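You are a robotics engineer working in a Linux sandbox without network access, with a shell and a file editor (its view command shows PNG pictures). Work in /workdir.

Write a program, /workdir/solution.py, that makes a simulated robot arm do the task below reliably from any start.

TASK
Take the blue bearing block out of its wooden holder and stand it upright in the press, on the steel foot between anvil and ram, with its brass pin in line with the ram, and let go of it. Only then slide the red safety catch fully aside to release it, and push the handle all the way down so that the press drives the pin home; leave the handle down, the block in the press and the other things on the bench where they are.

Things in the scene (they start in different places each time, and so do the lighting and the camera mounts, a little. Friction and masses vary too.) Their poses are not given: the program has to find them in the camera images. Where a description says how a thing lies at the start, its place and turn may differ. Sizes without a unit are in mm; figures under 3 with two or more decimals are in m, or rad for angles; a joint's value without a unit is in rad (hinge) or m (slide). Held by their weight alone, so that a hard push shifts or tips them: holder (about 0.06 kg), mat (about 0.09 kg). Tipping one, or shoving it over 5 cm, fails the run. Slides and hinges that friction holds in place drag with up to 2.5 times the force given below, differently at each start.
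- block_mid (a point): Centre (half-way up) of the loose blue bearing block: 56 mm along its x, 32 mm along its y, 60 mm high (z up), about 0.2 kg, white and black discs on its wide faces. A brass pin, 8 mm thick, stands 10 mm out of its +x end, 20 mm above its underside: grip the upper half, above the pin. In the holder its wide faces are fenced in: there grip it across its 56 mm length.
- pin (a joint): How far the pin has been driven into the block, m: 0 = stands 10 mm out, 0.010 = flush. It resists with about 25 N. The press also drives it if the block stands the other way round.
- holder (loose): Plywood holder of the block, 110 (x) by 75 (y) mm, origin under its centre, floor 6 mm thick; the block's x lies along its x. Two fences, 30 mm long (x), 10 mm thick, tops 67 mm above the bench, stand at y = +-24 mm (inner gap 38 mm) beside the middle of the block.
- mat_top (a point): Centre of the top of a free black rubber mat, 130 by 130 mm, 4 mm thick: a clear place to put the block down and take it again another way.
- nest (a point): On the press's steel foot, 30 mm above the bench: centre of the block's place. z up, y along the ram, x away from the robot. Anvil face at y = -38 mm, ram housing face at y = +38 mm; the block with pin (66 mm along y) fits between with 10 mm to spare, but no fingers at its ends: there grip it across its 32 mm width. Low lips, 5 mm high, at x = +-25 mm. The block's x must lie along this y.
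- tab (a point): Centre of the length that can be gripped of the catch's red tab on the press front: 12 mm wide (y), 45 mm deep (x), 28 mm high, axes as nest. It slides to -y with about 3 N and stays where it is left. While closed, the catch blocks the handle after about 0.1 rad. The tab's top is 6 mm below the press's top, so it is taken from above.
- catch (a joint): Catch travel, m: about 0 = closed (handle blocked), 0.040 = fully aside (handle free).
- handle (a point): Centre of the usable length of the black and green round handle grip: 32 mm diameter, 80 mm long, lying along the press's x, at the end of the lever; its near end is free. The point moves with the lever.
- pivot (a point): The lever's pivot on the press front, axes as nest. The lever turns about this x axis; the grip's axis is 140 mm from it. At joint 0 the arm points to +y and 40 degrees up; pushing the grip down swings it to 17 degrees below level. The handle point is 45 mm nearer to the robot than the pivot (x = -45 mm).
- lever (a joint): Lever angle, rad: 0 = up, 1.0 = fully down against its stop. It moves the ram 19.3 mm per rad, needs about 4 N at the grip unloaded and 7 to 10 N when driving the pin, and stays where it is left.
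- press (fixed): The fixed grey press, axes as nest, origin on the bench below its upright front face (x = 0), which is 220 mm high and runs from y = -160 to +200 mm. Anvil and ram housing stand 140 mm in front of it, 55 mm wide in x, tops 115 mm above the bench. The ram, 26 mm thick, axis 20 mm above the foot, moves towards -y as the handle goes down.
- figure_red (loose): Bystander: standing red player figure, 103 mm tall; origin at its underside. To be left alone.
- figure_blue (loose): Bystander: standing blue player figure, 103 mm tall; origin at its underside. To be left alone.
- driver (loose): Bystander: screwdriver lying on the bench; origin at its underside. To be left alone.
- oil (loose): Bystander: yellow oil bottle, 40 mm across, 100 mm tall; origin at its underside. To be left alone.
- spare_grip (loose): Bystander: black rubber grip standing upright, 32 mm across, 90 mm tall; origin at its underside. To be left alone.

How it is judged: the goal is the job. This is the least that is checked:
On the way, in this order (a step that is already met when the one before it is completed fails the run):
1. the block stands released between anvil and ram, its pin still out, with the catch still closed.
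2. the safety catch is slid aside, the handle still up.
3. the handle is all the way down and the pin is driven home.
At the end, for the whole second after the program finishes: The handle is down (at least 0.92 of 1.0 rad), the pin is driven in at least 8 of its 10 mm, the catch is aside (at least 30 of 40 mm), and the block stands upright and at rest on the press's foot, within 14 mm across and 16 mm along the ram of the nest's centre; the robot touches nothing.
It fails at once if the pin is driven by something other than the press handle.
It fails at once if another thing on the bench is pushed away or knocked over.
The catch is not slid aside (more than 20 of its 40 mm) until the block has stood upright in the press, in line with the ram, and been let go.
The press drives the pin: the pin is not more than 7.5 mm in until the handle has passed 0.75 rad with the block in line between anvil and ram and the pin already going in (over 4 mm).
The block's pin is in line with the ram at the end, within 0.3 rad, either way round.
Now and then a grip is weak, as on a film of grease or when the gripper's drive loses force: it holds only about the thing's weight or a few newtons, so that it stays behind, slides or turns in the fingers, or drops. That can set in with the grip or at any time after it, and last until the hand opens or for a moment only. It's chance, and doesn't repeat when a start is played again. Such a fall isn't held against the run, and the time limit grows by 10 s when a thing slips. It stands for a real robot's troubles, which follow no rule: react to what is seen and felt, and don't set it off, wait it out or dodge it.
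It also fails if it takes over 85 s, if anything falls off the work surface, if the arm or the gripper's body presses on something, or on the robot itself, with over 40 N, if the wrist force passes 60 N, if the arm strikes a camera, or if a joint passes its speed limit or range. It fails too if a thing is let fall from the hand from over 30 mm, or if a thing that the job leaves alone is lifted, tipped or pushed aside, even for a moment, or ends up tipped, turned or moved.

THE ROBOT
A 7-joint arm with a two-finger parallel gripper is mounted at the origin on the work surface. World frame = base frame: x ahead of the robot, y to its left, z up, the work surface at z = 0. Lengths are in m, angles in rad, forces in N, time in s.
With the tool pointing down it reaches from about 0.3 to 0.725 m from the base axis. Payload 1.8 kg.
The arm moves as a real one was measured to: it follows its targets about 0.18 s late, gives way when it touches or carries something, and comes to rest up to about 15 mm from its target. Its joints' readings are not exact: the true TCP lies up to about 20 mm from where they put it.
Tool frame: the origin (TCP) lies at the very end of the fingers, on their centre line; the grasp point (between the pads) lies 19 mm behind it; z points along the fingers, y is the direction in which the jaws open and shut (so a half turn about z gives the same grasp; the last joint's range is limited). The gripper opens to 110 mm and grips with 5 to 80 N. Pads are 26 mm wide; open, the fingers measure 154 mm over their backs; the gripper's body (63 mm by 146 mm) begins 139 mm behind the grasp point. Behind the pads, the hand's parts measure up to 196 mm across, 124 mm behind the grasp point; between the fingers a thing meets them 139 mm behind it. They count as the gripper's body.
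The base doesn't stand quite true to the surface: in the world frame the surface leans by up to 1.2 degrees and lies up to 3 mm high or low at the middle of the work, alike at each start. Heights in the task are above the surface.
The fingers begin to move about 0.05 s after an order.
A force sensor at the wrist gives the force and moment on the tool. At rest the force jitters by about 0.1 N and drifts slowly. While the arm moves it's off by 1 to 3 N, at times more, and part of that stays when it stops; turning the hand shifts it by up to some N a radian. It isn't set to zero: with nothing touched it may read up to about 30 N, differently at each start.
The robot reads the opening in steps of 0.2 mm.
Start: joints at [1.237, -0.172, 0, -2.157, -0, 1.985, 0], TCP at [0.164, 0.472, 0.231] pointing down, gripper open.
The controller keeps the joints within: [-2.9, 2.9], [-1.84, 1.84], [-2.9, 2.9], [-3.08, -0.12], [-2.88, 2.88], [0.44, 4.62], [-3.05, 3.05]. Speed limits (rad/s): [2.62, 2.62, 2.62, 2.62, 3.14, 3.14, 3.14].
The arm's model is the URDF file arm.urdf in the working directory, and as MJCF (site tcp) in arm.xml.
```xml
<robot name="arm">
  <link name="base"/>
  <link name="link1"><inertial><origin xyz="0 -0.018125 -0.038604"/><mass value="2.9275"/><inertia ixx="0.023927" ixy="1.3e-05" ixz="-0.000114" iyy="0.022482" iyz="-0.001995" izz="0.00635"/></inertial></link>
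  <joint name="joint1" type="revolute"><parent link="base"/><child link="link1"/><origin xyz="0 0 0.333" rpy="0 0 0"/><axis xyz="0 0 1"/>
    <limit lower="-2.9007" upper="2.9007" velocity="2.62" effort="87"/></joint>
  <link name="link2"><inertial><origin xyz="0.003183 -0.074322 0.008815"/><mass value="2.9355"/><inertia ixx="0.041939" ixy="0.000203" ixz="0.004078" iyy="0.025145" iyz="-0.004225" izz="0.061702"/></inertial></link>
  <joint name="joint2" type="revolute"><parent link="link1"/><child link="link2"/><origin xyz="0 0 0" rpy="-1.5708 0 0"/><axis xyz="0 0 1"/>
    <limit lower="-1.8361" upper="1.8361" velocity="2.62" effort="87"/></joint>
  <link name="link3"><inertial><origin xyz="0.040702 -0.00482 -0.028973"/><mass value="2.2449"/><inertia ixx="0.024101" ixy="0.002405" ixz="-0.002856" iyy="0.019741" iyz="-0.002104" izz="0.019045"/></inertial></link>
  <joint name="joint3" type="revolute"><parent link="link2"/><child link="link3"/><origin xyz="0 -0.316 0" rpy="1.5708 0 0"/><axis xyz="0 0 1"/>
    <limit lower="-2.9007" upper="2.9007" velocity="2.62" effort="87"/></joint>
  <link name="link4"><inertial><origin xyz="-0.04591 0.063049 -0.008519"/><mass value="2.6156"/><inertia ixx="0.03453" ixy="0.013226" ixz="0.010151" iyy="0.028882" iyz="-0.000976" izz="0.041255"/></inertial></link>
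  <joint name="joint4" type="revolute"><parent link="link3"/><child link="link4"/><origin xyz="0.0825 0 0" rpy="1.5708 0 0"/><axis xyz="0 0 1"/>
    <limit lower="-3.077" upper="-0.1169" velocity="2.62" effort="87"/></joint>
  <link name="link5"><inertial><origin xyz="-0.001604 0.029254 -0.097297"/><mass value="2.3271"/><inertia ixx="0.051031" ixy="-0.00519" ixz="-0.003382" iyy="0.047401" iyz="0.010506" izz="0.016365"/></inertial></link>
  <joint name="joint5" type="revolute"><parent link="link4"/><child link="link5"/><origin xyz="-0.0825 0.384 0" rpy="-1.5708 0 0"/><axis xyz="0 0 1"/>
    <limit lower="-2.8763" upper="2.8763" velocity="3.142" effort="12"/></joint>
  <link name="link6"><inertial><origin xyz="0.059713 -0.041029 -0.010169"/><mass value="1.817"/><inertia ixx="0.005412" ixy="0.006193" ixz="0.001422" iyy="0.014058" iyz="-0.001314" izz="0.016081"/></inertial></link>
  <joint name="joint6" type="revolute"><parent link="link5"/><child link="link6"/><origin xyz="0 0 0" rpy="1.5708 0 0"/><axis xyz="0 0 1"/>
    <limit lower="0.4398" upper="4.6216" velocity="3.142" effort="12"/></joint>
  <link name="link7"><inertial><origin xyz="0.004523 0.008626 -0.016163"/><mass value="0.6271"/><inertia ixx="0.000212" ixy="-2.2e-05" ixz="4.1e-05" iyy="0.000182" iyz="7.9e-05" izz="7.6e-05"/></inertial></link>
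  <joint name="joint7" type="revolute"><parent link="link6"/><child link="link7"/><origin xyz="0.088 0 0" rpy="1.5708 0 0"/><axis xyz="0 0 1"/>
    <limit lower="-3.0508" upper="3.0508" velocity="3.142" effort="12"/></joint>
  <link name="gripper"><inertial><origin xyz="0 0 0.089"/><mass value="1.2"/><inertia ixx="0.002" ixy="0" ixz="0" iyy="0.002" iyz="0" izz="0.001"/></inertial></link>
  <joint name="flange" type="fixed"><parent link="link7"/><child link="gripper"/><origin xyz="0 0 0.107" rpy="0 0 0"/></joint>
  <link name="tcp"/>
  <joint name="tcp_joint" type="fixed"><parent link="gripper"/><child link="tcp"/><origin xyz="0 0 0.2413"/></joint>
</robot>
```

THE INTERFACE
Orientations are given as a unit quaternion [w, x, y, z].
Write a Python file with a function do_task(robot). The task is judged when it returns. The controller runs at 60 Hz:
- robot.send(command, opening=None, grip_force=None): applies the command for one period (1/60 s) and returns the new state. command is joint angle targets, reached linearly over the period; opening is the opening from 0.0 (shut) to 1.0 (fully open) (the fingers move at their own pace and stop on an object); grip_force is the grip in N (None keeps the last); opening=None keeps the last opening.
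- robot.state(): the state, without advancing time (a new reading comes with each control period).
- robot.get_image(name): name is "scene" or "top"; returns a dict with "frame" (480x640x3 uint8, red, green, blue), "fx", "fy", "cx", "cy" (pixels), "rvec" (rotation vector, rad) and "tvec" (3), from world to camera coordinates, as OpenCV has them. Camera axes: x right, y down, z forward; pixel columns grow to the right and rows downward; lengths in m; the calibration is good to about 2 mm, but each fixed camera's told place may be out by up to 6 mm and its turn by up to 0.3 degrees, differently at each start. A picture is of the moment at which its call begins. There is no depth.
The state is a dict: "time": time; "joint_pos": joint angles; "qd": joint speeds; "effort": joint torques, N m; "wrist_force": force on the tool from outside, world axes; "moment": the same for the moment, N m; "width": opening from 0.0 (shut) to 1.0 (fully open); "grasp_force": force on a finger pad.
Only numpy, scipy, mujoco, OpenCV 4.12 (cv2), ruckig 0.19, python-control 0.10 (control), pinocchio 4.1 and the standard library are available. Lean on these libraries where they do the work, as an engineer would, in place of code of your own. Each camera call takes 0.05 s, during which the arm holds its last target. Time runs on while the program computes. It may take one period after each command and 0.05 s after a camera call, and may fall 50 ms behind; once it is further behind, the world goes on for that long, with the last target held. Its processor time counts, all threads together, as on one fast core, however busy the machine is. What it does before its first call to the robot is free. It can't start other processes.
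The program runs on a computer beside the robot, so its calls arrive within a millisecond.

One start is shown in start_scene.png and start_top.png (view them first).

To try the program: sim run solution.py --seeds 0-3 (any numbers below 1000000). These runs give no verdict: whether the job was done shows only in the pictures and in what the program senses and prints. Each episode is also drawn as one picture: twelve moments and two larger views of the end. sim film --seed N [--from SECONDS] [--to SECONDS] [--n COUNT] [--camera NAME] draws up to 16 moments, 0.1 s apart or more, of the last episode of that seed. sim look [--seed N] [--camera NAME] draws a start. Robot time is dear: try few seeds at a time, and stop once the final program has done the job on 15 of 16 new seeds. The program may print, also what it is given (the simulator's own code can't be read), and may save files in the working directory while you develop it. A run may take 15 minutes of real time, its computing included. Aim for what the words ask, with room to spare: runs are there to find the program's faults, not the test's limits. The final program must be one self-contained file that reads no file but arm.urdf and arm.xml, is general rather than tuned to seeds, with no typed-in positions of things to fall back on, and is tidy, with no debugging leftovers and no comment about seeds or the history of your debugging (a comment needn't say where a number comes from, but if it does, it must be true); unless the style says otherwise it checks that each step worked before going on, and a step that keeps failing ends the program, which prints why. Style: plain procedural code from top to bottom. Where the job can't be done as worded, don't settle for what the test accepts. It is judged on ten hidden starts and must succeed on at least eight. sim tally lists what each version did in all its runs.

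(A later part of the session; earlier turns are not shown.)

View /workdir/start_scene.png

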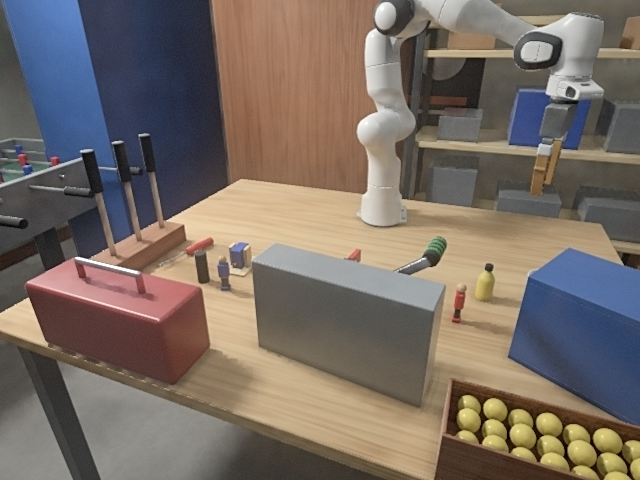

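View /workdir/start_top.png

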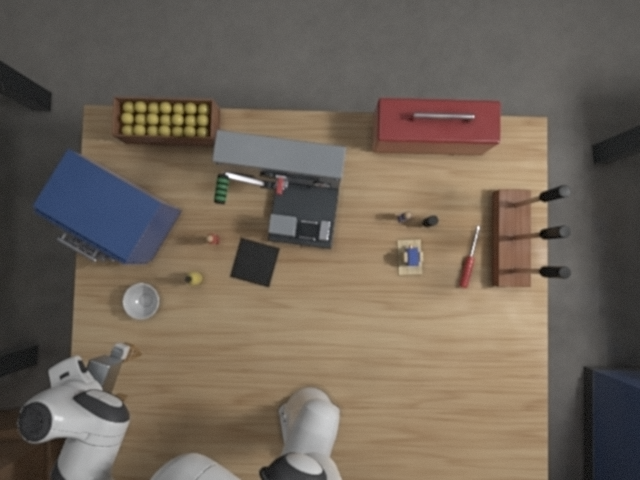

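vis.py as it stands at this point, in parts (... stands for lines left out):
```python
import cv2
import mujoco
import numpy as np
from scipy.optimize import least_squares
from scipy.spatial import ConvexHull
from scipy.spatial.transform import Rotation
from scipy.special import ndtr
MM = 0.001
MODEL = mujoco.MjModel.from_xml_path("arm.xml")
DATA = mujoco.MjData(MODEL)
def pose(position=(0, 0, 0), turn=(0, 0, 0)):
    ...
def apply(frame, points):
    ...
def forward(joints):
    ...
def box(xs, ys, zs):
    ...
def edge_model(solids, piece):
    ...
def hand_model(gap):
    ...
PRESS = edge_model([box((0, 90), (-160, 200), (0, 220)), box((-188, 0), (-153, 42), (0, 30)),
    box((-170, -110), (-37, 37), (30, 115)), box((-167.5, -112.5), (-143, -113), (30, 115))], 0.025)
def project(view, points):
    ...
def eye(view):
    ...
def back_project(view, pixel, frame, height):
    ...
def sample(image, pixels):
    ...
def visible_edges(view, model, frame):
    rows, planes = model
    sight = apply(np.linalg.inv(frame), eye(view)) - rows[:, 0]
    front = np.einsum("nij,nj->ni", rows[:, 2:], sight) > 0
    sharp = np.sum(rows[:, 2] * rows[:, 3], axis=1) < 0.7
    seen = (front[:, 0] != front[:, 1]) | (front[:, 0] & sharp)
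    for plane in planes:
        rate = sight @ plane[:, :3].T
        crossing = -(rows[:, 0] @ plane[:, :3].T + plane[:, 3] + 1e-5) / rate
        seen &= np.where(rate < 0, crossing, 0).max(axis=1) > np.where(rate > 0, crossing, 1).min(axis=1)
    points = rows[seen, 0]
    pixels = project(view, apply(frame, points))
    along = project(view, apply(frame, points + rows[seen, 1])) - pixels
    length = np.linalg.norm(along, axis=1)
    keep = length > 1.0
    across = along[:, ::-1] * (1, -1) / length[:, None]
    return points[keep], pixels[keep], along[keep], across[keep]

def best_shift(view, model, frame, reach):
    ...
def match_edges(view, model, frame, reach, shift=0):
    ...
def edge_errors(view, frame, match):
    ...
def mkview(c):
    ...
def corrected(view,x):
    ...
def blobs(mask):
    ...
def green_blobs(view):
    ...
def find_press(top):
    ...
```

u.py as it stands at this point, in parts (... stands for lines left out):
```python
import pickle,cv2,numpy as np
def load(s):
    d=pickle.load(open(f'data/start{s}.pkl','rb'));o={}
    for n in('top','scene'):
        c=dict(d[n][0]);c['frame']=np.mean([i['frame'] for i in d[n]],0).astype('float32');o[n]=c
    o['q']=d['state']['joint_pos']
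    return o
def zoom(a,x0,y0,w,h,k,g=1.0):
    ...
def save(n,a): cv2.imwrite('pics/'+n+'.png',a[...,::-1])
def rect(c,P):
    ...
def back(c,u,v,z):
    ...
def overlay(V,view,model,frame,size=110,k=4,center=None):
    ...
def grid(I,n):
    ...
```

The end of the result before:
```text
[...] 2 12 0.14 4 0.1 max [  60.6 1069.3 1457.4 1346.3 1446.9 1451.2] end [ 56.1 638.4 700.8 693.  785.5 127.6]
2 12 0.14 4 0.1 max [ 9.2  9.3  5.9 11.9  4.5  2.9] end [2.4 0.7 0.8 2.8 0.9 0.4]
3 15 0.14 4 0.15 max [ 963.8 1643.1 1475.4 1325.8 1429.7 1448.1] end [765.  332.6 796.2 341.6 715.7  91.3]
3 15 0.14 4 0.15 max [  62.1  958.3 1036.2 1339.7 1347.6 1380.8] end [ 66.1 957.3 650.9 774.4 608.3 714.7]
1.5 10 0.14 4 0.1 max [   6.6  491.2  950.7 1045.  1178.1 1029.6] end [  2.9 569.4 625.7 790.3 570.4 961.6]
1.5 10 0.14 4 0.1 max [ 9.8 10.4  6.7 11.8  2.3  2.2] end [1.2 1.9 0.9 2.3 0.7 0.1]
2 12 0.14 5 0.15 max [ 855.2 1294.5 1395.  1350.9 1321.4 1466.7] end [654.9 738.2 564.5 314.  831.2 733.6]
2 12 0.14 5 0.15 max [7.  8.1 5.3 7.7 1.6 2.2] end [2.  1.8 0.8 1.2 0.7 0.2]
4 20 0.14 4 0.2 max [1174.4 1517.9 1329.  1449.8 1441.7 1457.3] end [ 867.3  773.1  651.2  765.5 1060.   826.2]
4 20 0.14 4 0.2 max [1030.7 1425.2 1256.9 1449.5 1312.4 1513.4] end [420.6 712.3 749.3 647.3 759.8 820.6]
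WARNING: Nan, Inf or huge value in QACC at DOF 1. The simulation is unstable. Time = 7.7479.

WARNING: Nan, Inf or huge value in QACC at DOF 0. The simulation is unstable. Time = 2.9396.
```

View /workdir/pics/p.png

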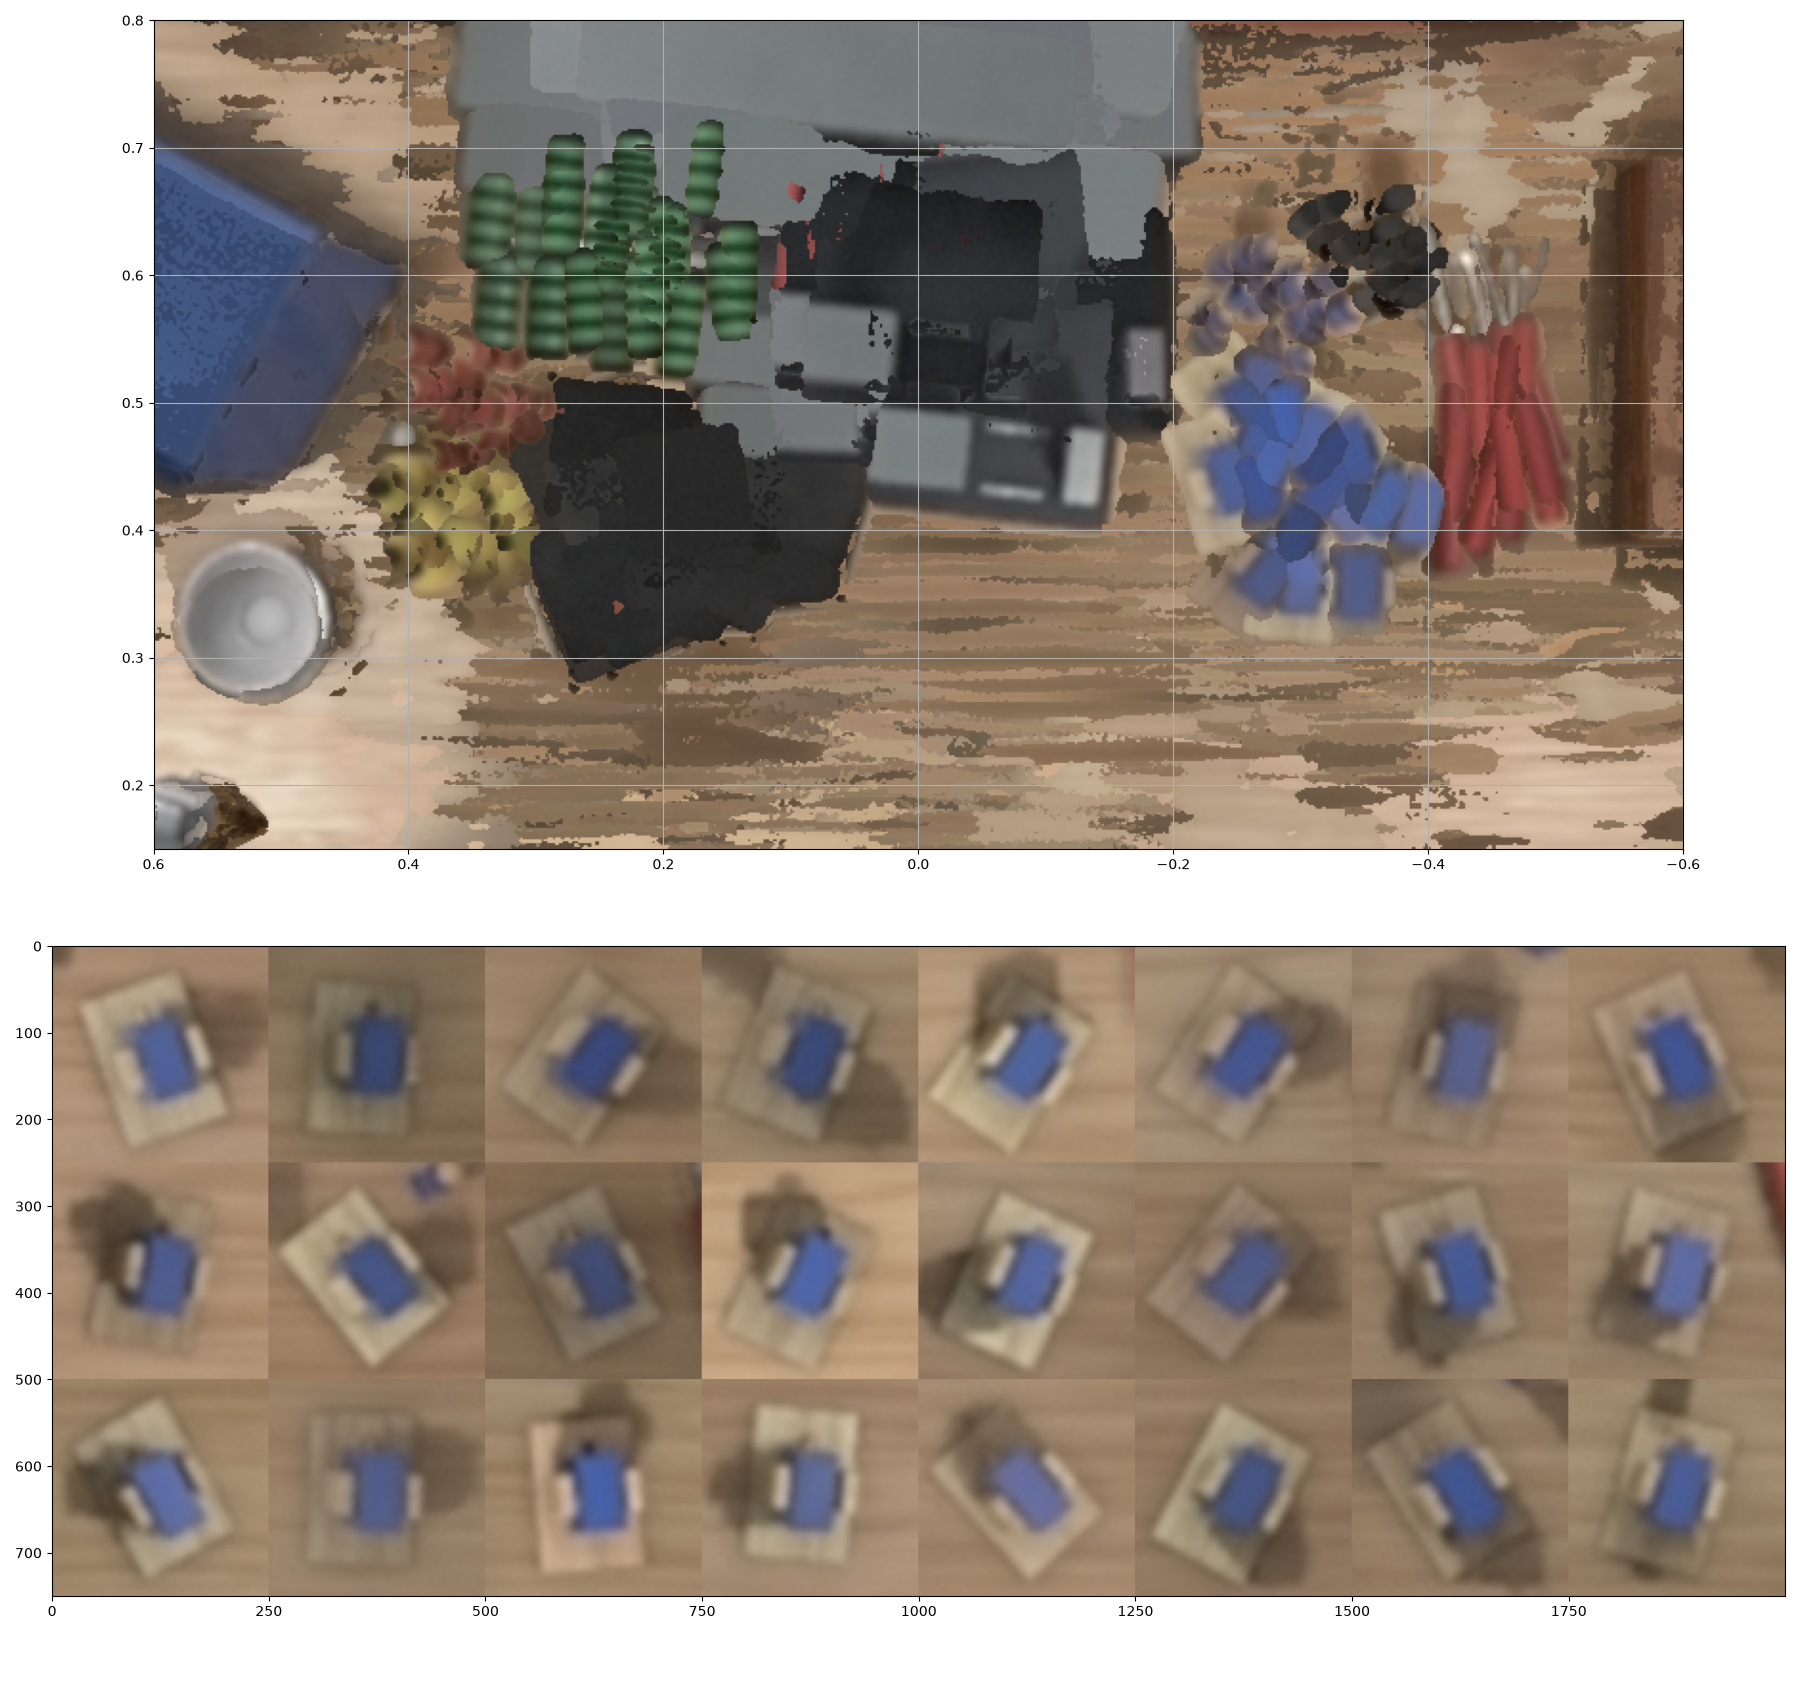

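```bash
cd /workdir; cat > solution.py <<'E'
"""Move the bearing block from its holder into the press, free the catch and drive the pin home.

The hand is first shown to both cameras. One fit of the hand's and the press's edges then gives the
errors of the joint readings, the errors of the cameras and the pose of the press. All later work
is done in the press's frame, whose z = 0 is the bench.

A hand pose is (x, y, z, tilt about x, tilt about y, yaw) of the fingertips in that frame. With all
angles zero the fingers point down and the jaws open along y.
"""
from collections import deque
from types import SimpleNamespace

import cv2
import mujoco
import numpy as np
import ruckig
from scipy.interpolate import BSpline, make_interp_spline
from scipy.optimize import least_squares
from scipy.spatial import ConvexHull
from scipy.spatial.transform import Rotation
from scipy.special import ndtr

cv2.setNumThreads(1)
MODEL = mujoco.MjModel.from_xml_path("arm.xml")
DATA = mujoco.MjData(MODEL)

MM = 0.001
PERIOD = 1 / 60
QUARTER = np.pi / 2
FULL_GAP = 0.110

# Shapes of the things. Places on the press are in its own frame.
BLOCK_LENGTH, BLOCK_WIDTH, BLOCK_HEIGHT = 0.056, 0.032, 0.060
PIN_OUT, PIN_HEIGHT = 0.010, 0.020
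HOLDER_FLOOR, FENCE_TOP, MAT_TOP = 0.006, 0.067, 0.004
NEST = np.array([-0.140, -0.076, 0.030])
TAB = np.array([-0.044, 0.0085, 0.200])
CATCH_TRAVEL = 0.040
HANDLE_X, PIVOT_Y, PIVOT_Z = -0.074, 0.056, 0.152
LEVER_LENGTH, LEVER_RISE, HANDLE_RADIUS = 0.140, np.radians(40), 0.016

LANE_X = -0.250  # the hand travels along this line in front of the press
CLEAR_Z = 0.150  # fingertips clear everything on the bench but the press's upright and lever
OVER_Z = 0.290   # fingertips clear the whole press

# Outer servo loop.
LEAD, DELAY, GAIN, INTEGRAL_GAIN, INTEGRAL_LIMIT = 0.11, 5, 0.7, 5.0, 0.2
FAST, CARRY, NEAR, FEEL = 0.45, 0.22, 0.12, 0.03  # speeds, m/s
TURN_RADIUS = 0.25  # a turn of one radian takes as long as this much travel

# Layout and expected spread of what the calibration fits.
JOINT_ERRORS, PRESS_ERRORS = slice(0, 7), slice(19, 25)
CAMERA_ERRORS = {"top": slice(7, 13), "scene": slice(13, 19)}
SPREAD = np.r_[[0.008] * 4, [0.018] * 3, ([0.004] * 3 + [0.003] * 3) * 2, 0.05, 0.05, 0.004, 0.012, 0.012, 0.2]


def require(condition, reason):
    if not condition:
        raise RuntimeError(reason)


def report(job, text):
    print(f"{job.state['time']:5.1f} s  {text}")


# ---------------------------------------------------------------- geometry

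def rigid(position=(0, 0, 0), turn=(0, 0, 0)):
    frame = np.eye(4)
    frame[:3, :3] = cv2.Rodrigues(np.array(turn, float))[0]
    frame[:3, 3] = position
    return frame


def apply(frame, points):
    return np.asarray(points) @ frame[:3, :3].T + frame[:3, 3]


def forward(joints):
    DATA.qpos[:] = joints
    mujoco.mj_kinematics(MODEL, DATA)
    frame = np.eye(4)
    frame[:3, :3] = DATA.site("tcp").xmat.reshape(3, 3)
    frame[:3, 3] = DATA.site("tcp").xpos
    return frame


def inverse(frame, joints):
    """Joints for a tool frame close to that of `joints`, with joint 3 left as it is."""
    joints, jacobian, free = joints.copy(), np.zeros((6, 7)), [0, 1, 3, 4, 5, 6]
    for _ in range(2):
        now = forward(joints)
        mujoco.mj_comPos(MODEL, DATA)
        mujoco.mj_jacSite(MODEL, DATA, jacobian[:3], jacobian[3:], MODEL.site("tcp").id)
        error = np.r_[frame[:3, 3] - now[:3, 3], Rotation.from_matrix(frame[:3, :3] @ now[:3, :3].T).as_rotvec()]
        joints[free] += np.linalg.solve(jacobian[:, free], error)
    return joints


def pose_to_frame(pose):
    frame = rigid(pose[:3])
    frame[:3, :3] = Rotation.from_euler("XYZ", pose[3:]).as_matrix() * (1, -1, -1)
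    return frame


def frame_to_pose(frame):
    return np.r_[frame[:3, 3], Rotation.from_matrix(frame[:3, :3] * (1, -1, -1)).as_euler("XYZ")]


def down(x, y, z, yaw):
    return np.array([x, y, z, 0, 0, yaw])


def at_height(pose, z):
    return np.r_[pose[:2], z, pose[3:]]


def nearest_half_turn(angle, wanted):
    return angle + np.pi * round((wanted - angle) / np.pi)


def box(xs, ys, zs):
    """Corners, in m, of a box whose limits are given in mm."""
    return MM * np.array([(x, y, z) for x in xs for y in ys for z in zs], float)


def edge_model(solids, piece):
    """The edges of convex solids cut into pieces (centre, half span, two face normals), and their faces."""
    pieces, faces = [], []
    for corners in solids:
        hull = ConvexHull(corners)
        faces.append(hull.equations)
        normals = hull.equations[:, :3]
        for i, neighbours in enumerate(hull.neighbors):
            for j in neighbours:
                if j > i and normals[i] @ normals[j] < 0.9999:
                    a, b = corners[np.intersect1d(hull.simplices[i], hull.simplices[j])]
                    count = round(np.linalg.norm(b - a) / piece)
                    pieces += [(a + (b - a) * (k + 0.5) / count, (b - a) * 0.35 / count, normals[i], normals[j])
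                               for k in range(count)]
    return SimpleNamespace(pieces=np.array(pieces), faces=faces)


def hand_model(gap):
    """Body, wedge-shaped fingers and finger mounts, in the tool frame."""
    outline = [(0, 0), (1.5, 0), (12.5, -20), (22, -40), (29.5, -60), (35.5, -80), (40, -120), (0, -120)]
    half = gap / MM / 2
    solids = [box((-24, 24), (-72.5, 72.5), (-230, -158.5))]
    for side in (-1, 1):
        solids.append(MM * np.array([(x, side * (half + y), z) for x in (-13, 13) for y, z in outline]))
        solids.append(box((-13.5, 13.5), (side * (half + 9.5), side * (half + 43)), (-144, -119)))
    return edge_model(solids, 0.02)


PRESS_MODEL = edge_model([box((0, 90), (-160, 200), (0, 220)),                    # upright
                          box((-188.5, 0), (-155, 43), (0, 30)),                  # foot
                          box((-168, -111.5), (-39, 35.5), (110, 115)),           # top of the ram housing
                          box((-168, -112), (-140, -113), (110, 115))], 0.025)    # top of the anvil
MAT_MODEL = edge_model([box((-65, 65), (-65, 65), (0, 4))], 0.025)


# ---------------------------------------------------------------- pictures

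def take_view(job, name, count=1):
    """The mean of `count` pictures, with the camera's pose as far as it is known."""
    shots = [job.robot.get_image(name) for _ in range(count)]
    image = np.mean([shot["frame"] for shot in shots], axis=0, dtype=np.float32)
    view = dict(shots[0], name=name, frame=image, smooth=cv2.GaussianBlur(image, (0, 0), 0.8))
    return corrected(view, job.errors)


def corrected(view, errors):
    error = errors[CAMERA_ERRORS[view["name"]]]
    return dict(view, camera=rigid(error[:3], error[3:]) @ rigid(view["tvec"], view["rvec"]))


def project(view, frame, points):
    local = apply(view["camera"] @ frame, points)
    return local[..., :2] / local[..., 2:] * (view["fx"], view["fy"]) + (view["cx"], view["cy"])


def back_project(view, frame, pixel, height):
    """The point at `height` in `frame` that is seen at `pixel`."""
    camera = np.linalg.inv(view["camera"] @ frame)
    ray = camera[:3, :3] @ ((pixel[0] - view["cx"]) / view["fx"], (pixel[1] - view["cy"]) / view["fy"], 1)
    return camera[:3, 3] + ray * (height - camera[2, 3]) / ray[2]


def eye(view, frame):
    return np.linalg.inv(view["camera"] @ frame)[:3, 3]


def sample(image, pixels):
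    rows = pixels.reshape(len(pixels), -1, 2).astype(np.float32)
    values = cv2.remap(image, rows, None, cv2.INTER_CUBIC, borderMode=cv2.BORDER_REPLICATE)
    return values.reshape(pixels.shape[:-1] + image.shape[2:])


def blobs(mask, smallest, largest):
    _, _, stats, centres = cv2.connectedComponentsWithStats(mask.astype(np.uint8))
    areas = stats[1:, cv2.CC_STAT_AREA]
    return centres[1:][(areas >= smallest) & (areas <= largest)]


def unhidden(model, points, viewpoint):
    """Which of the points have none of the model's solids between them and the viewpoint."""
    seen = np.ones(len(points), bool)
    for faces in model.faces:
        rate = (viewpoint - points) @ faces[:, :3].T
        crossing = -(points @ faces[:, :3].T + faces[:, 3] + 1e-5) / rate
        seen &= np.where(rate < 0, crossing, 0).max(axis=1) > np.where(rate > 0, crossing, 1).min(axis=1)
    return seen


def visible_edges(view, frame, model):
    """Points, pixels, and image directions along and across, of the edge pieces in view."""
    pieces, viewpoint = model.pieces, eye(view, frame)
    front = np.einsum("nij,nj->ni", pieces[:, 2:], viewpoint - pieces[:, 0]) > 0
    sharp = np.sum(pieces[:, 2] * pieces[:, 3], axis=1) < 0.7
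    pixels = project(view, frame, pieces[:, 0])
    along = project(view, frame, pieces[:, 0] + pieces[:, 1]) - pixels
    length = np.linalg.norm(along, axis=1)
    seen = (front[:, 0] != front[:, 1]) | (front[:, 0] & sharp)
    seen &= (length > 1) & unhidden(model, pieces[:, 0], viewpoint)
    return pieces[seen, 0], pixels[seen], along[seen], along[seen, ::-1] * (1, -1) / length[seen, None]


def best_shift(view, frame, model, reach):
    """Score (0 to 1) and pixel shift that best lay the model's edges on those in the picture."""
    _, pixels, _, across = visible_edges(view, frame, model)
    shifts = np.mgrid[-reach:reach + 1, -reach:reach + 1].reshape(2, -1).T
    spots = pixels[:, None] + shifts
    contrast = np.linalg.norm(sample(view["smooth"], spots + across[:, None])
                              - sample(view["smooth"], spots - across[:, None]), axis=2)
    scores = np.mean(contrast / (contrast + 40), axis=0)
    return scores.max(), shifts[scores.argmax()]


def best_frame(view, guesses, model, reach):
    """Score and frame of the best of the guesses, slid in its own xy plane onto the picture's edges."""
    (score, shift), frame = max(((best_shift(view, guess, model, reach), guess) for guess in guesses),
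                                key=lambda result: result[0][0])
    return score, frame @ rigid(back_project(view, frame, project(view, frame, np.zeros(3)) + shift, 0))


def match_edges(view, frame, model, reach, shift):
    """For each edge piece: its point, the nearby edge in the picture, and its normal weighted by contrast."""
    points, pixels, along, across = visible_edges(view, frame, model)
    pixels = pixels + shift
    steps = np.arange(-reach - 1, reach + 1.1, 0.25)
    spots = (pixels[:, None, None] + across[:, None, None] * steps[:, None, None]
             + along[:, None, None] * np.linspace(-1, 1, 5)[:, None])
    profile = sample(view["frame"], spots).mean(axis=2)
    contrast = np.linalg.norm(profile[:, 6:] - profile[:, :-6], axis=2)
    inner, steps = contrast[:, 1:-1], steps[4:-4]
    peaks = inner * (inner >= contrast[:, 2:]) * (inner >= contrast[:, :-2])
    best = np.argmax(peaks * np.exp(-(steps / reach) ** 2), axis=1)
    strength = peaks[np.arange(len(best)), best, None]
    return points, pixels + across * steps[best, None], across * strength / (strength + 20)


def soft_outline(grid, corners):
    """Blurred mask, at the pixels in `grid`, of the convex outline of `corners`."""
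    sides = ConvexHull(corners).equations
    return ndtr(-(grid @ sides[:, :2].T + sides[:, 2]) / 1.3).prod(axis=1)


# ---------------------------------------------------------------- finding things

def handle_centre(angle):
    rise = LEVER_RISE - angle
    return np.array([HANDLE_X, PIVOT_Y + LEVER_LENGTH * np.cos(rise), PIVOT_Z + LEVER_LENGTH * np.sin(rise)])


def find_press(top):
    """Rough frame of the press: turn its outline about the green handle until it fits."""
    red, green, blue = cv2.split(cv2.GaussianBlur(top["frame"], (0, 0), 2))
    handle = handle_centre(0)
    guesses = [rigid(back_project(top, np.eye(4), pixel, handle[2]), (0, 0, yaw)) @ rigid(-handle)
               for pixel in blobs(green > 1.08 * np.maximum(red, blue) + 3, 50, 900)
               for yaw in np.arange(-0.6, 0.6, 0.02)]
    require(guesses, "the press's handle is not in sight")
    score, frame = best_frame(top, guesses, PRESS_MODEL, 4)
    require(score > 0.25, "the press is not in sight")
    return frame


def find_mat(job, top):
    """Frame of the mat: the darkest patch of its size within reach and off the press."""
    step = 0.005
    world = np.moveaxis(np.mgrid[0.15:0.8:step, -0.7:0.7:step, 0:1], 0, -1)[:, :, 0]
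    local = apply(np.linalg.inv(job.press), world)
    brightness = sample(top["smooth"], project(top, np.eye(4), world)).max(axis=2)
    bench = local.reshape(-1, 3) * (1, 1, 0)
    brightness[~unhidden(PRESS_MODEL, bench, eye(top, job.press)).reshape(brightness.shape)] = 255
    disc = cv2.getStructuringElement(cv2.MORPH_ELLIPSE, (27, 27)).astype(np.float32)
    brightness = cv2.filter2D(brightness, -1, disc / disc.sum())
    brightness[np.linalg.norm(world, axis=2) > 0.7] = 255
    centre = bench[brightness.argmin()]
    guesses = [job.press @ rigid(centre, (0, 0, yaw)) for yaw in np.arange(0, QUARTER, 0.05)]
    score, frame = best_frame(top, guesses, MAT_MODEL, 5)
    require(score > 0.3, "the mat is not in sight")
    return np.linalg.inv(job.press) @ frame


def floor_under(job, point):
    """Height of whatever a block at `point` stands on."""
    if job.holder is None:
        return HOLDER_FLOOR
    for frame, half_size, height in ((rigid((-0.094, -0.056, 0)), (0.094, 0.099), NEST[2]),
                                     (job.holder, (0.055, 0.0375), HOLDER_FLOOR),
                                     (job.mat, (0.065, 0.065), MAT_TOP)):
        if np.all(np.abs(apply(np.linalg.inv(frame), point)[:2]) < half_size):
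            return height
    return 0.0


def fit_block(job, top, pixel):
    """Fit the top and the sides of an upright block to the blue patch at `pixel`."""
    floor = floor_under(job, back_project(top, job.press, pixel, BLOCK_HEIGHT))
    grid = np.round(pixel) + np.mgrid[-15:16, -15:16].reshape(2, -1).T
    blueness = sample(top["frame"], grid) @ (-1, 0, 1)
    corners = box((-28, 28), (-16, 16), (0, 60))

    def misfit(place):
        pixels = project(top, job.press @ rigid((*place[:2], floor), (0, 0, place[2])), corners)
        parts = np.c_[np.ones(len(grid)), soft_outline(grid, pixels[1::2]), soft_outline(grid, pixels[::2])]
        parts[:, 2] *= 1 - parts[:, 1]
        return parts @ np.linalg.lstsq(parts, blueness, rcond=None)[0] - blueness

    x, y, _ = back_project(top, job.press, pixel, floor + BLOCK_HEIGHT)
    guess = min(((x, y, yaw) for yaw in np.arange(-QUARTER, QUARTER, 0.3)), key=lambda place: misfit(place).std())
    fit = least_squares(misfit, guess, x_scale=(MM, MM, 0.03), max_nfev=12)
    x, y, yaw = fit.x
    return SimpleNamespace(x=x, y=y, yaw=yaw, floor=floor, frame=rigid((x, y, floor), (0, 0, yaw)),
                           misfit=fit.fun.std() / blueness.std())


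def find_block(job, top):
    """The block, or None if no upright block is in sight."""
    red, green, blue = cv2.split(top["smooth"])
    fits = [fit_block(job, top, pixel) for pixel in blobs(0.87 * blue > np.maximum(red, green) + 5, 70, 500)]
    print([(round(f.x, 4), round(f.y, 4), round(f.yaw, 3), f.floor, round(f.misfit, 2)) for f in fits])  # DEBUG
    return min((fit for fit in fits if fit.misfit < 0.3), key=lambda fit: fit.misfit, default=None)


def pin_direction(job, top, block):
    """Unit vector towards the pin, from the colour at the two ends of the block."""
    spots = np.array([[(end * x, y, PIN_HEIGHT) for x in (0.033, 0.036) for y in (-0.012, 0, 0.012)]
                      for end in (-1, 1)])
    colours = sample(top["frame"], project(top, job.press @ block.frame, spots)).reshape(2, 2, 3, 3).mean(axis=1)
    brass = np.linalg.norm(colours[:, 1] - colours[:, ::2].mean(axis=1), axis=1)
    print("pin", brass, colours.round().tolist(), eye(top, job.press @ block.frame))  # DEBUG
    return block.frame[:3, 0] * (1 if brass[1] > brass[0] else -1)


# ---------------------------------------------------------------- calibration

def sight_hand(job, names):
    for name in names:
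        job.sightings.append(SimpleNamespace(view=take_view(job, name), joints=job.state["joint_pos"],
                                             model=hand_model(gap(job)), match=None))


def placed(job, sighting, errors):
    """The view of a sighting and the frame of the thing in it, given the errors."""
    if sighting.joints is None:
        frame = job.rough_press @ rigid(*errors[PRESS_ERRORS].reshape(2, 3))
    else:
        frame = forward(sighting.joints + errors[JOINT_ERRORS])
    return corrected(sighting.view, errors), frame


def edge_misses(job, errors):
    misses = []
    for sighting in job.sightings:
        points, pixels, across = sighting.match
        misses.append(np.sum((project(*placed(job, sighting, errors), points) - pixels) * across, axis=1))
    return np.concatenate(misses)


def calibrate(job):
    """Fit joint errors, camera errors and the press's pose to all sightings so far."""
    def cost(errors):
        misses = edge_misses(job, errors)
        return np.r_[errors / SPREAD, 2.5 * misses / (1 + (misses / 0.4) ** 2) ** 0.35]

    for reach in (3, 2, 1.5):
        for sighting in job.sightings:
            view, frame = placed(job, sighting, job.errors)
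            shift = best_shift(view, frame, sighting.model, 14)[1] if sighting.match is None else 0
            sighting.match = match_edges(view, frame, sighting.model, reach, shift)
        job.errors = least_squares(cost, job.errors, x_scale=SPREAD, max_nfev=10, ftol=1e-3).x
    print("cal", (job.errors * 1e3).round(1).tolist(), np.median(np.abs(edge_misses(job, job.errors))))  # DEBUG
    require(np.median(np.abs(edge_misses(job, job.errors))) < 0.5, "the cameras and the arm do not agree")
    job.press = job.rough_press @ rigid(*job.errors[PRESS_ERRORS].reshape(2, 3))


# ---------------------------------------------------------------- moving

def pose_of(job, joints):
    return frame_to_pose(np.linalg.inv(job.press) @ forward(joints + job.errors[JOINT_ERRORS]))


def target(job):
    return pose_of(job, job.targets[-1])


def actual(job):
    return pose_of(job, job.state["joint_pos"])


def gap(job):
    return job.state["width"] * FULL_GAP


def wrench(job, count):
    """Force and moment at the wrist, as two rows in the press's axes: the mean of the last readings."""
    return np.mean(list(job.wrenches)[-count:], axis=0) @ job.press[:3, :3]


def tick(job, joints):
    """One period of the outer loop, which makes up for the arm's lag and friction."""
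    speed = (joints - job.targets[-1]) / PERIOD
    require(np.abs(speed).max() < 2.5 and np.all(np.abs(joints - MODEL.jnt_range.mean(axis=1))
                                                 < np.ptp(MODEL.jnt_range, axis=1) / 2 - 0.03),
            "a move is beyond the arm's reach")
    job.targets.append(joints)
    error = job.targets[0] - job.state["joint_pos"]
    job.integrals.append(np.clip(job.integrals[-1] + INTEGRAL_GAIN * PERIOD * error, -INTEGRAL_LIMIT, INTEGRAL_LIMIT))
    job.state = job.robot.send(joints + LEAD * speed + GAIN * error + job.integrals[-1],
                               job.gap / FULL_GAP, job.grip_force)
    job.wrenches.append((job.state["wrist_force"], job.state["moment"]))


def wait(job, seconds):
    for _ in range(round(seconds / PERIOD)):
        tick(job, job.targets[-1])


def settle(job, tolerance=0.0015):
    """Wait, for a second at most, until the hand is at rest on its target."""
    for _ in range(20):
        wait(job, 0.05)
        if np.linalg.norm((actual(job) - target(job))[:3]) < tolerance and np.abs(job.state["qd"]).max() < 0.03:
            break


def halt(job):
    """Stay where the hand is now, and drop the push that the loop has just built up."""
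    job.targets.extend([job.state["joint_pos"]] * job.targets.maxlen)
    job.integrals.append(job.integrals[0])
    wait(job, 0.1)


def plan(poses, speed, rounding):
    """One pose per period along the line through `poses`, its corners cut by up to `rounding`."""
    scale = np.array([1, 1, 1, TURN_RADIUS, TURN_RADIUS, TURN_RADIUS])
    controls = [poses[0]]
    for a, b in zip(poses, poses[1:]):
        share = rounding / max(np.linalg.norm((b - a) * scale), 3 * rounding)
        controls += [a + share * (b - a), b - share * (b - a), b]
    knots = np.r_[0, 0, 0, np.linspace(0, 1, len(controls) - 2), 1, 1, 1]
    curve = BSpline(knots, controls, 3)(np.linspace(0, 1, 600))
    distance = np.r_[0, np.cumsum(np.linalg.norm(np.diff(curve, axis=0) * scale, axis=1) + 1e-9)]
    request, timing = ruckig.InputParameter(1), ruckig.Trajectory(1)
    request.current_position, request.target_position = [0], [distance[-1]]
    request.max_velocity, request.max_acceleration, request.max_jerk = [speed], [1.0], [6.0]
    ruckig.Ruckig(1).calculate(request, timing)
    times = np.arange(1, timing.duration / PERIOD + 1) * PERIOD
    return make_interp_spline(distance, curve, k=1)([timing.at_time(min(t, timing.duration))[0][0] for t in times])


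def move(job, goals, speed, until=None, limit=25, rounding=0.06):
    """Move through the goals. Stops early and returns True once `until(change of wrist force)` holds."""
    rest = wrench(job, 8)[0]
    poses = plan([target(job), *goals], speed, rounding)
    offsets = job.errors[JOINT_ERRORS]
    for pose in [*poses, *[poses[-1]] * DELAY]:
        tick(job, inverse(job.press @ pose_to_frame(pose), job.targets[-1] + offsets) - offsets)
        force = wrench(job, 3)[0] - rest
        if until and until(force):
            halt(job)
            return True
        if np.linalg.norm(force) > limit:
            halt(job)
            raise RuntimeError("the hand ran into something")
    return False


def set_fingers(job, new_gap, force):
    """Order an opening and wait until the fingers stand still."""
    job.gap, job.grip_force = new_gap, force
    wait(job, 0.1)
    for _ in range(20):
        before = gap(job)
        wait(job, 0.07)
        if abs(gap(job) - before) < 0.0005:
            break


# ---------------------------------------------------------------- the steps

def begin(robot):
    state = robot.state()
    return SimpleNamespace(robot=robot, state=state, gap=0.070, grip_force=20,
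                           targets=deque([state["joint_pos"]] * (DELAY + 1), DELAY + 1),
                           integrals=deque([np.zeros(7)], 12),
                           wrenches=deque([(state["wrist_force"], state["moment"])], 12),
                           errors=np.zeros(len(SPREAD)), sightings=[],
                           rough_press=None, press=np.eye(4), mat=None, holder=None)


def survey(job):
    """Look at the bench, show the hand to the cameras, and return the block."""
    top, scene = take_view(job, "top", 3), take_view(job, "scene", 2)
    job.rough_press = find_press(top)
    job.sightings = [SimpleNamespace(view=view, joints=None, model=PRESS_MODEL, match=None) for view in (top, scene)]
    # World poses, above everything on the bench and tilted so that the top camera sees the fingers.
    for pose in ((0.48, 0.28, 0.31, 0.3, -0.7, 0.4), (0.62, 0, 0.31, 0, -0.7, 0), (0.48, -0.3, 0.27, -0.3, -0.65, -0.6)):
        move(job, [np.array(pose)], FAST)
        settle(job, 0.01)
        sight_hand(job, ("top", "scene"))
    calibrate(job)
    top = corrected(top, job.errors)
    job.mat = find_mat(job, top)
    block = find_block(job, top)
    require(block, "the block is not in sight")
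    job.holder = block.frame
    return block


def look_at_block(job):
    """Lift the open hand, take it out of the top camera's way and find the block."""
    here = target(job)
    inwards = -1 if apply(job.press, here[:3])[1] > 0.07 else 1
    for side in (inwards, -inwards):
        move(job, [at_height(target(job), CLEAR_Z), down(LANE_X, here[1] + side * 0.25, CLEAR_Z, -QUARTER)], FAST)
        top = take_view(job, "top", 3)
        block = find_block(job, top)
        if block:
            block.pin = pin_direction(job, top, block)
            return block
    raise RuntimeError("the block is not to be seen standing upright")


def grip_block(job, block, yaw, size, height):
    """Grip the block across `size`, the fingertips `height` above its underside. True if that worked."""
    grip = down(block.x, block.y, block.floor + height, yaw)
    job.gap = size + 0.030
    move(job, [at_height(grip, max(CLEAR_Z, target(job)[2] - 0.08)), at_height(grip, block.floor + 0.08)], FAST)
    settle(job, 0.003)
    if move(job, [grip], NEAR / 2, until=lambda force: force[2] > 7):
        return False
    settle(job)
    set_fingers(job, 0, 8)  # too gentle to drive the pin, should a finger be on it
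    print("grip", gap(job), job.state["grasp_force"], (actual(job) - grip).round(4))  # DEBUG
    if abs(gap(job) - size) > 0.005:
        return False
    set_fingers(job, 0, 45)
    return True


def dropped(job, size):
    return gap(job) < size - 0.008


def carry(job, goals, speed, size):
    """Move with the block. True if it is still in the hand."""
    return not move(job, goals, speed, until=lambda force: dropped(job, size))


def set_down(job, z, size):
    """Lower the block until it stands, which should be with the fingertips at about `z`."""
    settle(job)
    move(job, [at_height(target(job), z - 0.012)], FEEL, until=lambda force: force[2] > 6 or dropped(job, size))
    print("down", actual(job).round(4), "dz", round(actual(job)[2] - z, 4), gap(job))  # DEBUG


def holder_to_mat(job, block):
    """Take the block by its ends and stand it on the mat, its length along the ram."""
    height = 0.033
    if not grip_block(job, block, nearest_half_turn(block.yaw + QUARTER, -1.2), BLOCK_LENGTH, height):
        return
    inwards = np.array([LANE_X - 0.03, 0]) - job.mat[:2, 3]
    x, y = job.mat[:2, 3] + 0.02 * inwards / np.linalg.norm(inwards)
    high, low = FENCE_TOP + 0.015 + height, MAT_TOP + 0.018 + height
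    lifted = at_height(target(job), high)
    # Once it is clear of the holder the block travels low, so that it lands on its feet if it slips.
    clear_y = block.y + 0.11
    route = [down(LANE_X, clear_y, high, lifted[5] / 2), down(LANE_X, clear_y + 0.07, low, 0),
             down(LANE_X, y - 0.05, low, 0), down(x, y, low, 0)]
    if carry(job, [lifted], NEAR, BLOCK_LENGTH) and carry(job, route, CARRY, BLOCK_LENGTH):
        set_down(job, MAT_TOP + height, BLOCK_LENGTH)


def into_press(job, block):
    """Take the block by its wide faces, pass it in from the front just above the lips, and stand it on the foot."""
    height = 0.016
    yaw = nearest_half_turn(block.yaw, -1.2)
    if not grip_block(job, block, yaw, BLOCK_WIDTH, height):
        return
    pin_side = np.sign(apply(rigid(turn=(0, 0, -QUARTER - yaw)), block.pin)[1])
    y, z = NEST[1] - pin_side * PIN_OUT / 2, NEST[2] + 0.016 + height
    route = [down(block.x, block.y, block.floor + 0.02 + height, yaw),
             down(LANE_X, 0.75 * block.y + 0.25 * y, 0.024 + height, -QUARTER),
             down(LANE_X, y, 0.024 + height, -QUARTER), down(LANE_X + 0.02, y, z, -QUARTER), down(-0.2, y, z, -QUARTER)]
    if not carry(job, route, CARRY, BLOCK_WIDTH):
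        return
    for _ in range(5):
        settle(job, 0.001)
        rest = wrench(job, 8)
        if not move(job, [down(NEST[0], y, z, -QUARTER)], 1.5 * FEEL,
                    until=lambda force: force[0] < -7 or dropped(job, BLOCK_WIDTH)):
            set_down(job, NEST[2] + height, BLOCK_WIDTH)
            return
        if dropped(job, BLOCK_WIDTH):
            return
        twist = (wrench(job, 10) - rest)[1, 2]
        report(job, f"the block touched the press on its way in {twist} {actual(job)}")
        y -= np.sign(twist) * 0.004
        move(job, [target(job) - (0.008, 0, 0, 0, 0, 0), down(-0.2, y, z, -QUARTER)], NEAR)
    raise RuntimeError("the block does not pass between anvil and ram")


def in_nest(block):
    return (abs(block.x - NEST[0]) < 0.008 and abs(block.y - NEST[1]) < 0.013
            and abs(nearest_half_turn(block.yaw, QUARTER) - QUARTER) < 0.15)


def load_press(job, block):
    """Bring the block on from wherever it was last seen, until it is seen standing in the nest."""
    for _ in range(6):
        if np.linalg.norm((block.frame - job.holder)[:2, 3]) < 0.04:
            report(job, "taking the block from the holder to the mat")
            holder_to_mat(job, block)
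        else:
            report(job, "taking the block into the press")
            into_press(job, block)
        set_fingers(job, max(job.gap, gap(job) + 0.024), 20)
        block = look_at_block(job)
        if in_nest(block):
            return
    raise RuntimeError("the block could not be stood in the press")


def slide_catch(job):
    """Reach down beside the tab with shut fingers and push it to its stop."""
    reach = 0.013 + 0.006  # from the fingers' centre line to the tab's when they touch
    start = down(TAB[0] - 0.003, TAB[1] + reach + 0.011, TAB[2] - 0.004, -QUARTER)
    end = start - (0, 0.011 + CATCH_TRAVEL + 0.012, 0, 0, 0, 0)
    job.gap, job.grip_force = 0, 40
    for _ in range(2):
        report(job, "sliding the catch aside")
        move(job, [at_height(target(job), OVER_Z), at_height(start, OVER_Z), at_height(start, 0.235)], FAST)
        settle(job, 0.003)
        travel = 0
        if not move(job, [start], NEAR / 2, until=lambda force: force[2] > 7):
            settle(job, 0.003)
            if move(job, [end], FEEL, until=lambda force: force[1] > 14):
                travel = TAB[1] + reach - actual(job)[1]
        print("catch", travel, actual(job))  # DEBUG
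        away = target(job) + (0, 0.008, 0, 0, 0, 0)
        move(job, [away, at_height(away, 0.24)], CARRY, rounding=0.01)
        if travel > CATCH_TRAVEL - 0.007:
            return
    raise RuntimeError("the catch does not slide to its stop")


def on_handle(angle, above=0.0):
    """Hand pose whose fingertips rest on the grip. The hand turns half as far as the lever and rolls on the grip."""
    tilt = (LEVER_RISE - angle) / 2
    roll = HANDLE_RADIUS * (angle - 0.5) / 2
    offset = apply(rigid(turn=(tilt, 0, 0)), (0, roll, HANDLE_RADIUS + above))
    return np.r_[handle_centre(angle) + offset, tilt, 0, -QUARTER]


def lever_angle(job):
    """The lever's angle, from where the fingertips resting on it are."""
    return least_squares(lambda angle: (on_handle(angle[0]) - actual(job))[2] / MM, 0.5).x[0]


def push_handle(job):
    """Push the grip along its arc to the stop and lift the hand off. Returns the lever's angle."""
    report(job, "pushing the handle down")
    start = on_handle(0, 0.015)
    move(job, [at_height(target(job), OVER_Z), at_height(start, OVER_Z), start], FAST)
    settle(job, 0.003)
    rest = wrench(job, 8)[0]

    def stopped(_):
        return np.linalg.norm(wrench(job, 3)[0] - rest) > 32

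    if not move(job, [on_handle(angle) for angle in np.linspace(0, 0.85, 10)], 2 * FEEL, stopped, limit=50):
        move(job, [on_handle(angle) for angle in np.linspace(0.9, 1.2, 4)], FEEL, stopped, limit=50)
    angle = lever_angle(job)
    print("lever", angle, actual(job), wrench(job, 3)[0] - rest)  # DEBUG
    move(job, [on_handle(angle, 0.06)], CARRY, limit=50)
    return angle


def do_task(robot):
    job = begin(robot)
    try:
        block = survey(job)
        load_press(job, block)
        slide_catch(job)
        require(push_handle(job) > 0.95, "the handle does not go all the way down")
        report(job, "done")
    except RuntimeError as reason:
        report(job, f"stopped: {reason}")
E
cat > tail.py <<'E'

_do=do_task
def do_task(robot):
    import pickle,time,traceback
    log=[];imgs=[];J=[]
    global begin
    b0=begin
    def begin(r):
        j=b0(r);J.append(j);return j
    class P:
        def state(s):return robot.state()
        def send(s,c,o=None,g=None):
            st=robot.send(c,o,g);log.append((c,o,g,J[0].targets[0],st));return st
        def get_image(s,n):
            i=robot.get_image(n);imgs.append((n,J[0].state,i));return i
    np.set_printoptions(precision=4,suppress=True,linewidth=200,legacy='1.25')
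    try:_do(P())
    except Exception: traceback.print_exc();print(traceback.format_exc())
    finally:
        f='data/r_%d.pkl'%time.time_ns();j=J[0];pickle.dump(dict(log=log,imgs=imgs,errors=j.errors,press=j.press,mat=j.mat,holder=j.holder),open(f,'wb'));print(f)
E
cat > go.sh <<'E'
cat solution.py $2 tail.py > dev.py; sim run dev.py --seeds $1 > run.log; python3 - <<'P'
import re,os
t=open('run.log').read()
for b in re.split(r'(?m)^(?=seed \d+:)',t):
    m=re.search(r'data/r_\d+.pkl',b)
    if m: os.rename(m[0],'data/run%s.pkl'%re.match(r'seed (\d+)',b)[1])
print(re.sub(r' *data/r_\d+.pkl\n','',t))
P
E
cat > t7.py <<'E'
from u import *
import solution as S,time
np.set_printoptions(precision=3,suppress=True,legacy='1.25')
for s in range(24):
    d=pickle.load(open(f'data/start{s}.pkl','rb'))
    class R:
        def state(s):return d['state']
        def get_image(s,n):return d[n][np.random.randint(4)]
    j=S.begin(R());top=S.take_view(j,'top',3);t=time.time();j.press=S.find_press(top);m=S.find_mat(j,top);print(s,m[:2,3],round(time.time()-t,2),end=' ');S.find_block(j,top)
E
OMP_NUM_THREADS=1 python3 t7.py
```

```text
0 [-0.28   0.108] 0.09 [(-0.2424, -0.2408, 0.39, 0.006, 0.17)]
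1 [-0.238  0.171] 0.08 [(-0.2694, -0.3094, -0.219, 0.006, 0.17)]
2 [-0.263  0.121] 0.08 [(-0.1849, -0.3839, -0.559, 0.006, 0.16)]
3 [-0.297  0.273] 0.08 [(-0.2709, -0.2494, -0.357, 0.006, 0.16)]
4 [-0.254  0.151] 0.08 [(-0.2327, -0.4572, -0.433, 0.006, 0.21)]
5 [-0.318  0.232] 0.08 [(-0.2087, -0.3341, -0.606, 0.006, 0.16)]
6 [-0.263  0.2  ] 0.08 [(-0.1056, -0.3041, -0.166, 0.006, 0.22)]
7 [-0.311  0.1  ] 0.08 [(-0.2322, -0.3501, 0.49, 0.006, 0.19)]
8 [-0.264  0.163] 0.08 [(-0.2413, -0.377, -0.246, 0.006, 0.27)]
9 [-0.231  0.235] 0.08 [(-0.1814, -0.2696, 0.579, 0.006, 0.18)]
10 [-0.28  0.16] 0.08 [(-0.2076, -0.3952, 0.559, 0.006, 0.2)]
11 [-0.214  0.181] 0.08 [(-0.1185, -0.2714, -0.299, 0.006, 0.24)]
12 [-0.296  0.125] 0.08 [(-0.208, -0.3474, -0.331, 0.006, 0.19)]
13 [-0.258  0.162] 0.08 [(-0.2935, -0.3084, -0.624, 0.006, 0.18)]
14 [-0.197  0.274] 0.08 [(-0.2297, -0.2847, 0.174, 0.006, 0.21)]
15 [-0.245  0.126] 0.08 [(-0.2087, -0.5366, -0.172, 0.006, 0.21)]
16 [-0.234  0.139] 0.08 [(-0.2451, -0.3801, 0.477, 0.006, 0.21)]
17 [-0.301  0.219] 0.08 [(-0.3103, -0.3542, 0.004, 0.006, 0.17)]
18 [-0.276  0.095] 0.08 [(-0.134, -0.3341, 0.201, 0.006, 0.18)]
19 [-0.285  0.109] 0.08 [(-0.226, -0.434, -0.03, 0.006, 0.2)]
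20 [-0.276  0.13 ] 0.08 [(-0.2607, -0.3308, 0.689, 0.006, 0.2)]
21 [-0.274  0.1  ] 0.08 [(-0.1631, -0.3865, -0.381, 0.006, 0.18)]
22 [-0.214  0.173] 0.08 [(-0.1723, -0.2893, 0.477, 0.006, 0.19)]
23 [-0.344  0.157] 0.09 [(-0.1871, -0.3126, -0.179, 0.006, 0.17)]
```

```bash
cd /workdir; sed -i 's/fit.misfit < 0.3)/fit.misfit < 0.4)/; s/, -1.2)/, -0.9)/' solution.py; time bash go.sh 0-1
```

```text
seed 0: ran (45.71 s, 0.26 s of it while the program computed)
  peaks (forces smoothed over 0.04 s; joint_speed as a share of its limit): {'wrist_N': 10.38, 'joint_speed': 0.61}
  printed:
    cal [8.6, 5.2, -2.3, -5.5, -0.3, -1.5, -16.9, -1.0, -3.5, 1.5, -0.4, -0.6, 1.3, 1.7, -4.9, 2.1, 1.1, 0.5, -3.6, -1.1, -2.4, -1.3, -2.0, -9.0, -9.4] 0.21328456748144037
    [(-0.2409, -0.2436, 0.401, 0.006, 0.17)]
      6.0 s  taking the block from the holder to the mat
    grip 0.05527574660633484 8.008169084787369 [ 0.0005 -0.0002  0.0001  0.0004 -0.0008 -0.0006]
    down [-0.2805  0.0843  0.038  -0.0015 -0.0003  0.0008] dz 0.001 0.053540633484162894
    [(-0.2785, 0.0883, -1.562, 0.004, 0.29)]
    pin [96.5013 11.9056] [[[62.0, 65.0, 85.0], [120.0, 118.0, 134.0], [57.0, 61.0, 79.0]], [[38.0, 37.0, 41.0], [21.0, 21.0, 28.0], [19.0, 20.0, 26.0]]] [0.138  0.0213 1.5004]
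     18.3 s  taking the block into the press
    grip 0.03147990950226244 7.996009737253189 [-0.0004  0.0002 -0.0005  0.0003 -0.0011  0.0003]
    down [-0.1415 -0.0808  0.0455 -0.0002 -0.0026 -1.5708] dz -0.0005 0.029744796380090494
    [(-0.1408, -0.0806, -1.528, 0.03, 0.27)]
    pin [51.874   5.2463] [[[34.0, 34.0, 42.0], [67.0, 63.0, 66.0], [31.0, 33.0, 40.0]], [[66.0, 68.0, 75.0], [59.0, 62.0, 72.0], [60.0, 62.0, 70.0]]] [-0.036  -0.1139  1.4744]
     31.2 s  sliding the catch aside
    catch 0 [-0.0467 -0.0188  0.1971  0.0059 -0.0016 -1.5693]
     38.0 s  sliding the catch aside
    catch 0 [-0.0476 -0.0185  0.1965  0.0066  0.0015 -1.57  ]
     44.4 s  stopped: the catch does not slide to its stop
seed 1: ran (46.99 s, 0.28 s of it while the program computed)
  peaks (forces smoothed over 0.04 s; joint_speed as a share of its limit): {'wrist_N': 16.56, 'joint_speed': 0.61}
  printed:
    cal [8.8, 3.1, -3.5, -13.7, 2.2, 6.8, -26.6, -4.9, 7.5, 3.8, 0.7, -2.3, 0.3, -2.0, 2.2, 2.6, 0.6, -0.6, -3.1, 5.8, -10.3, -2.9, -9.2, -4.9, -2.2] 0.22236324721404815
    [(-0.2693, -0.3105, -0.215, 0.006, 0.18)]
      5.6 s  taking the block from the holder to the mat
    grip 0.05527574660633484 8.000062555074692 [ 0.      0.      0.0004 -0.0004 -0.0006 -0.0002]
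    down [-0.2467  0.1495  0.0447 -0.0022  0.0002  0.0011] dz 0.0077 0.05279701357466063
    [(-0.2455, 0.1547, -1.567, 0.004, 0.22)]
    pin [86.042  11.0022] [[[59.0, 64.0, 88.0], [110.0, 113.0, 139.0], [58.0, 66.0, 91.0]], [[35.0, 36.0, 42.0], [18.0, 21.0, 29.0], [16.0, 18.0, 24.0]]] [ 0.1954 -0.0157  1.5254]
     19.0 s  taking the block into the press
    grip 0.03147990950226244 7.9734523594379425 [-0.0005  0.     -0.0003 -0.0001 -0.0002 -0.0003]
    down [-0.1412 -0.0804  0.0445 -0.0011 -0.003  -1.5707] dz -0.0015 0.029744796380090494
    [(-0.1409, -0.0804, -1.547, 0.03, 0.23)]
    pin [24.5497  6.7409] [[[37.0, 37.0, 47.0], [54.0, 51.0, 58.0], [36.0, 39.0, 49.0]], [[57.0, 60.0, 69.0], [46.0, 52.0, 65.0], [47.0, 52.0, 64.0]]] [-0.0425 -0.1186  1.4994]
     32.3 s  sliding the catch aside
    catch 0 [-0.0476 -0.0206  0.1956  0.0046  0.0024 -1.5697]
     39.3 s  sliding the catch aside
    catch 0 [-0.0472 -0.0202  0.1962  0.0027  0.0016 -1.5691]
     45.7 s  stopped: the catch does not slide to its stop
seed 0 drawn, picture: /workdir/pics/film_29_0.png
seed 1 drawn, picture: /workdir/pics/film_29_1.png
2 run


real	0m27.960s
user	0m0.040s
sys	0m0.016s
```

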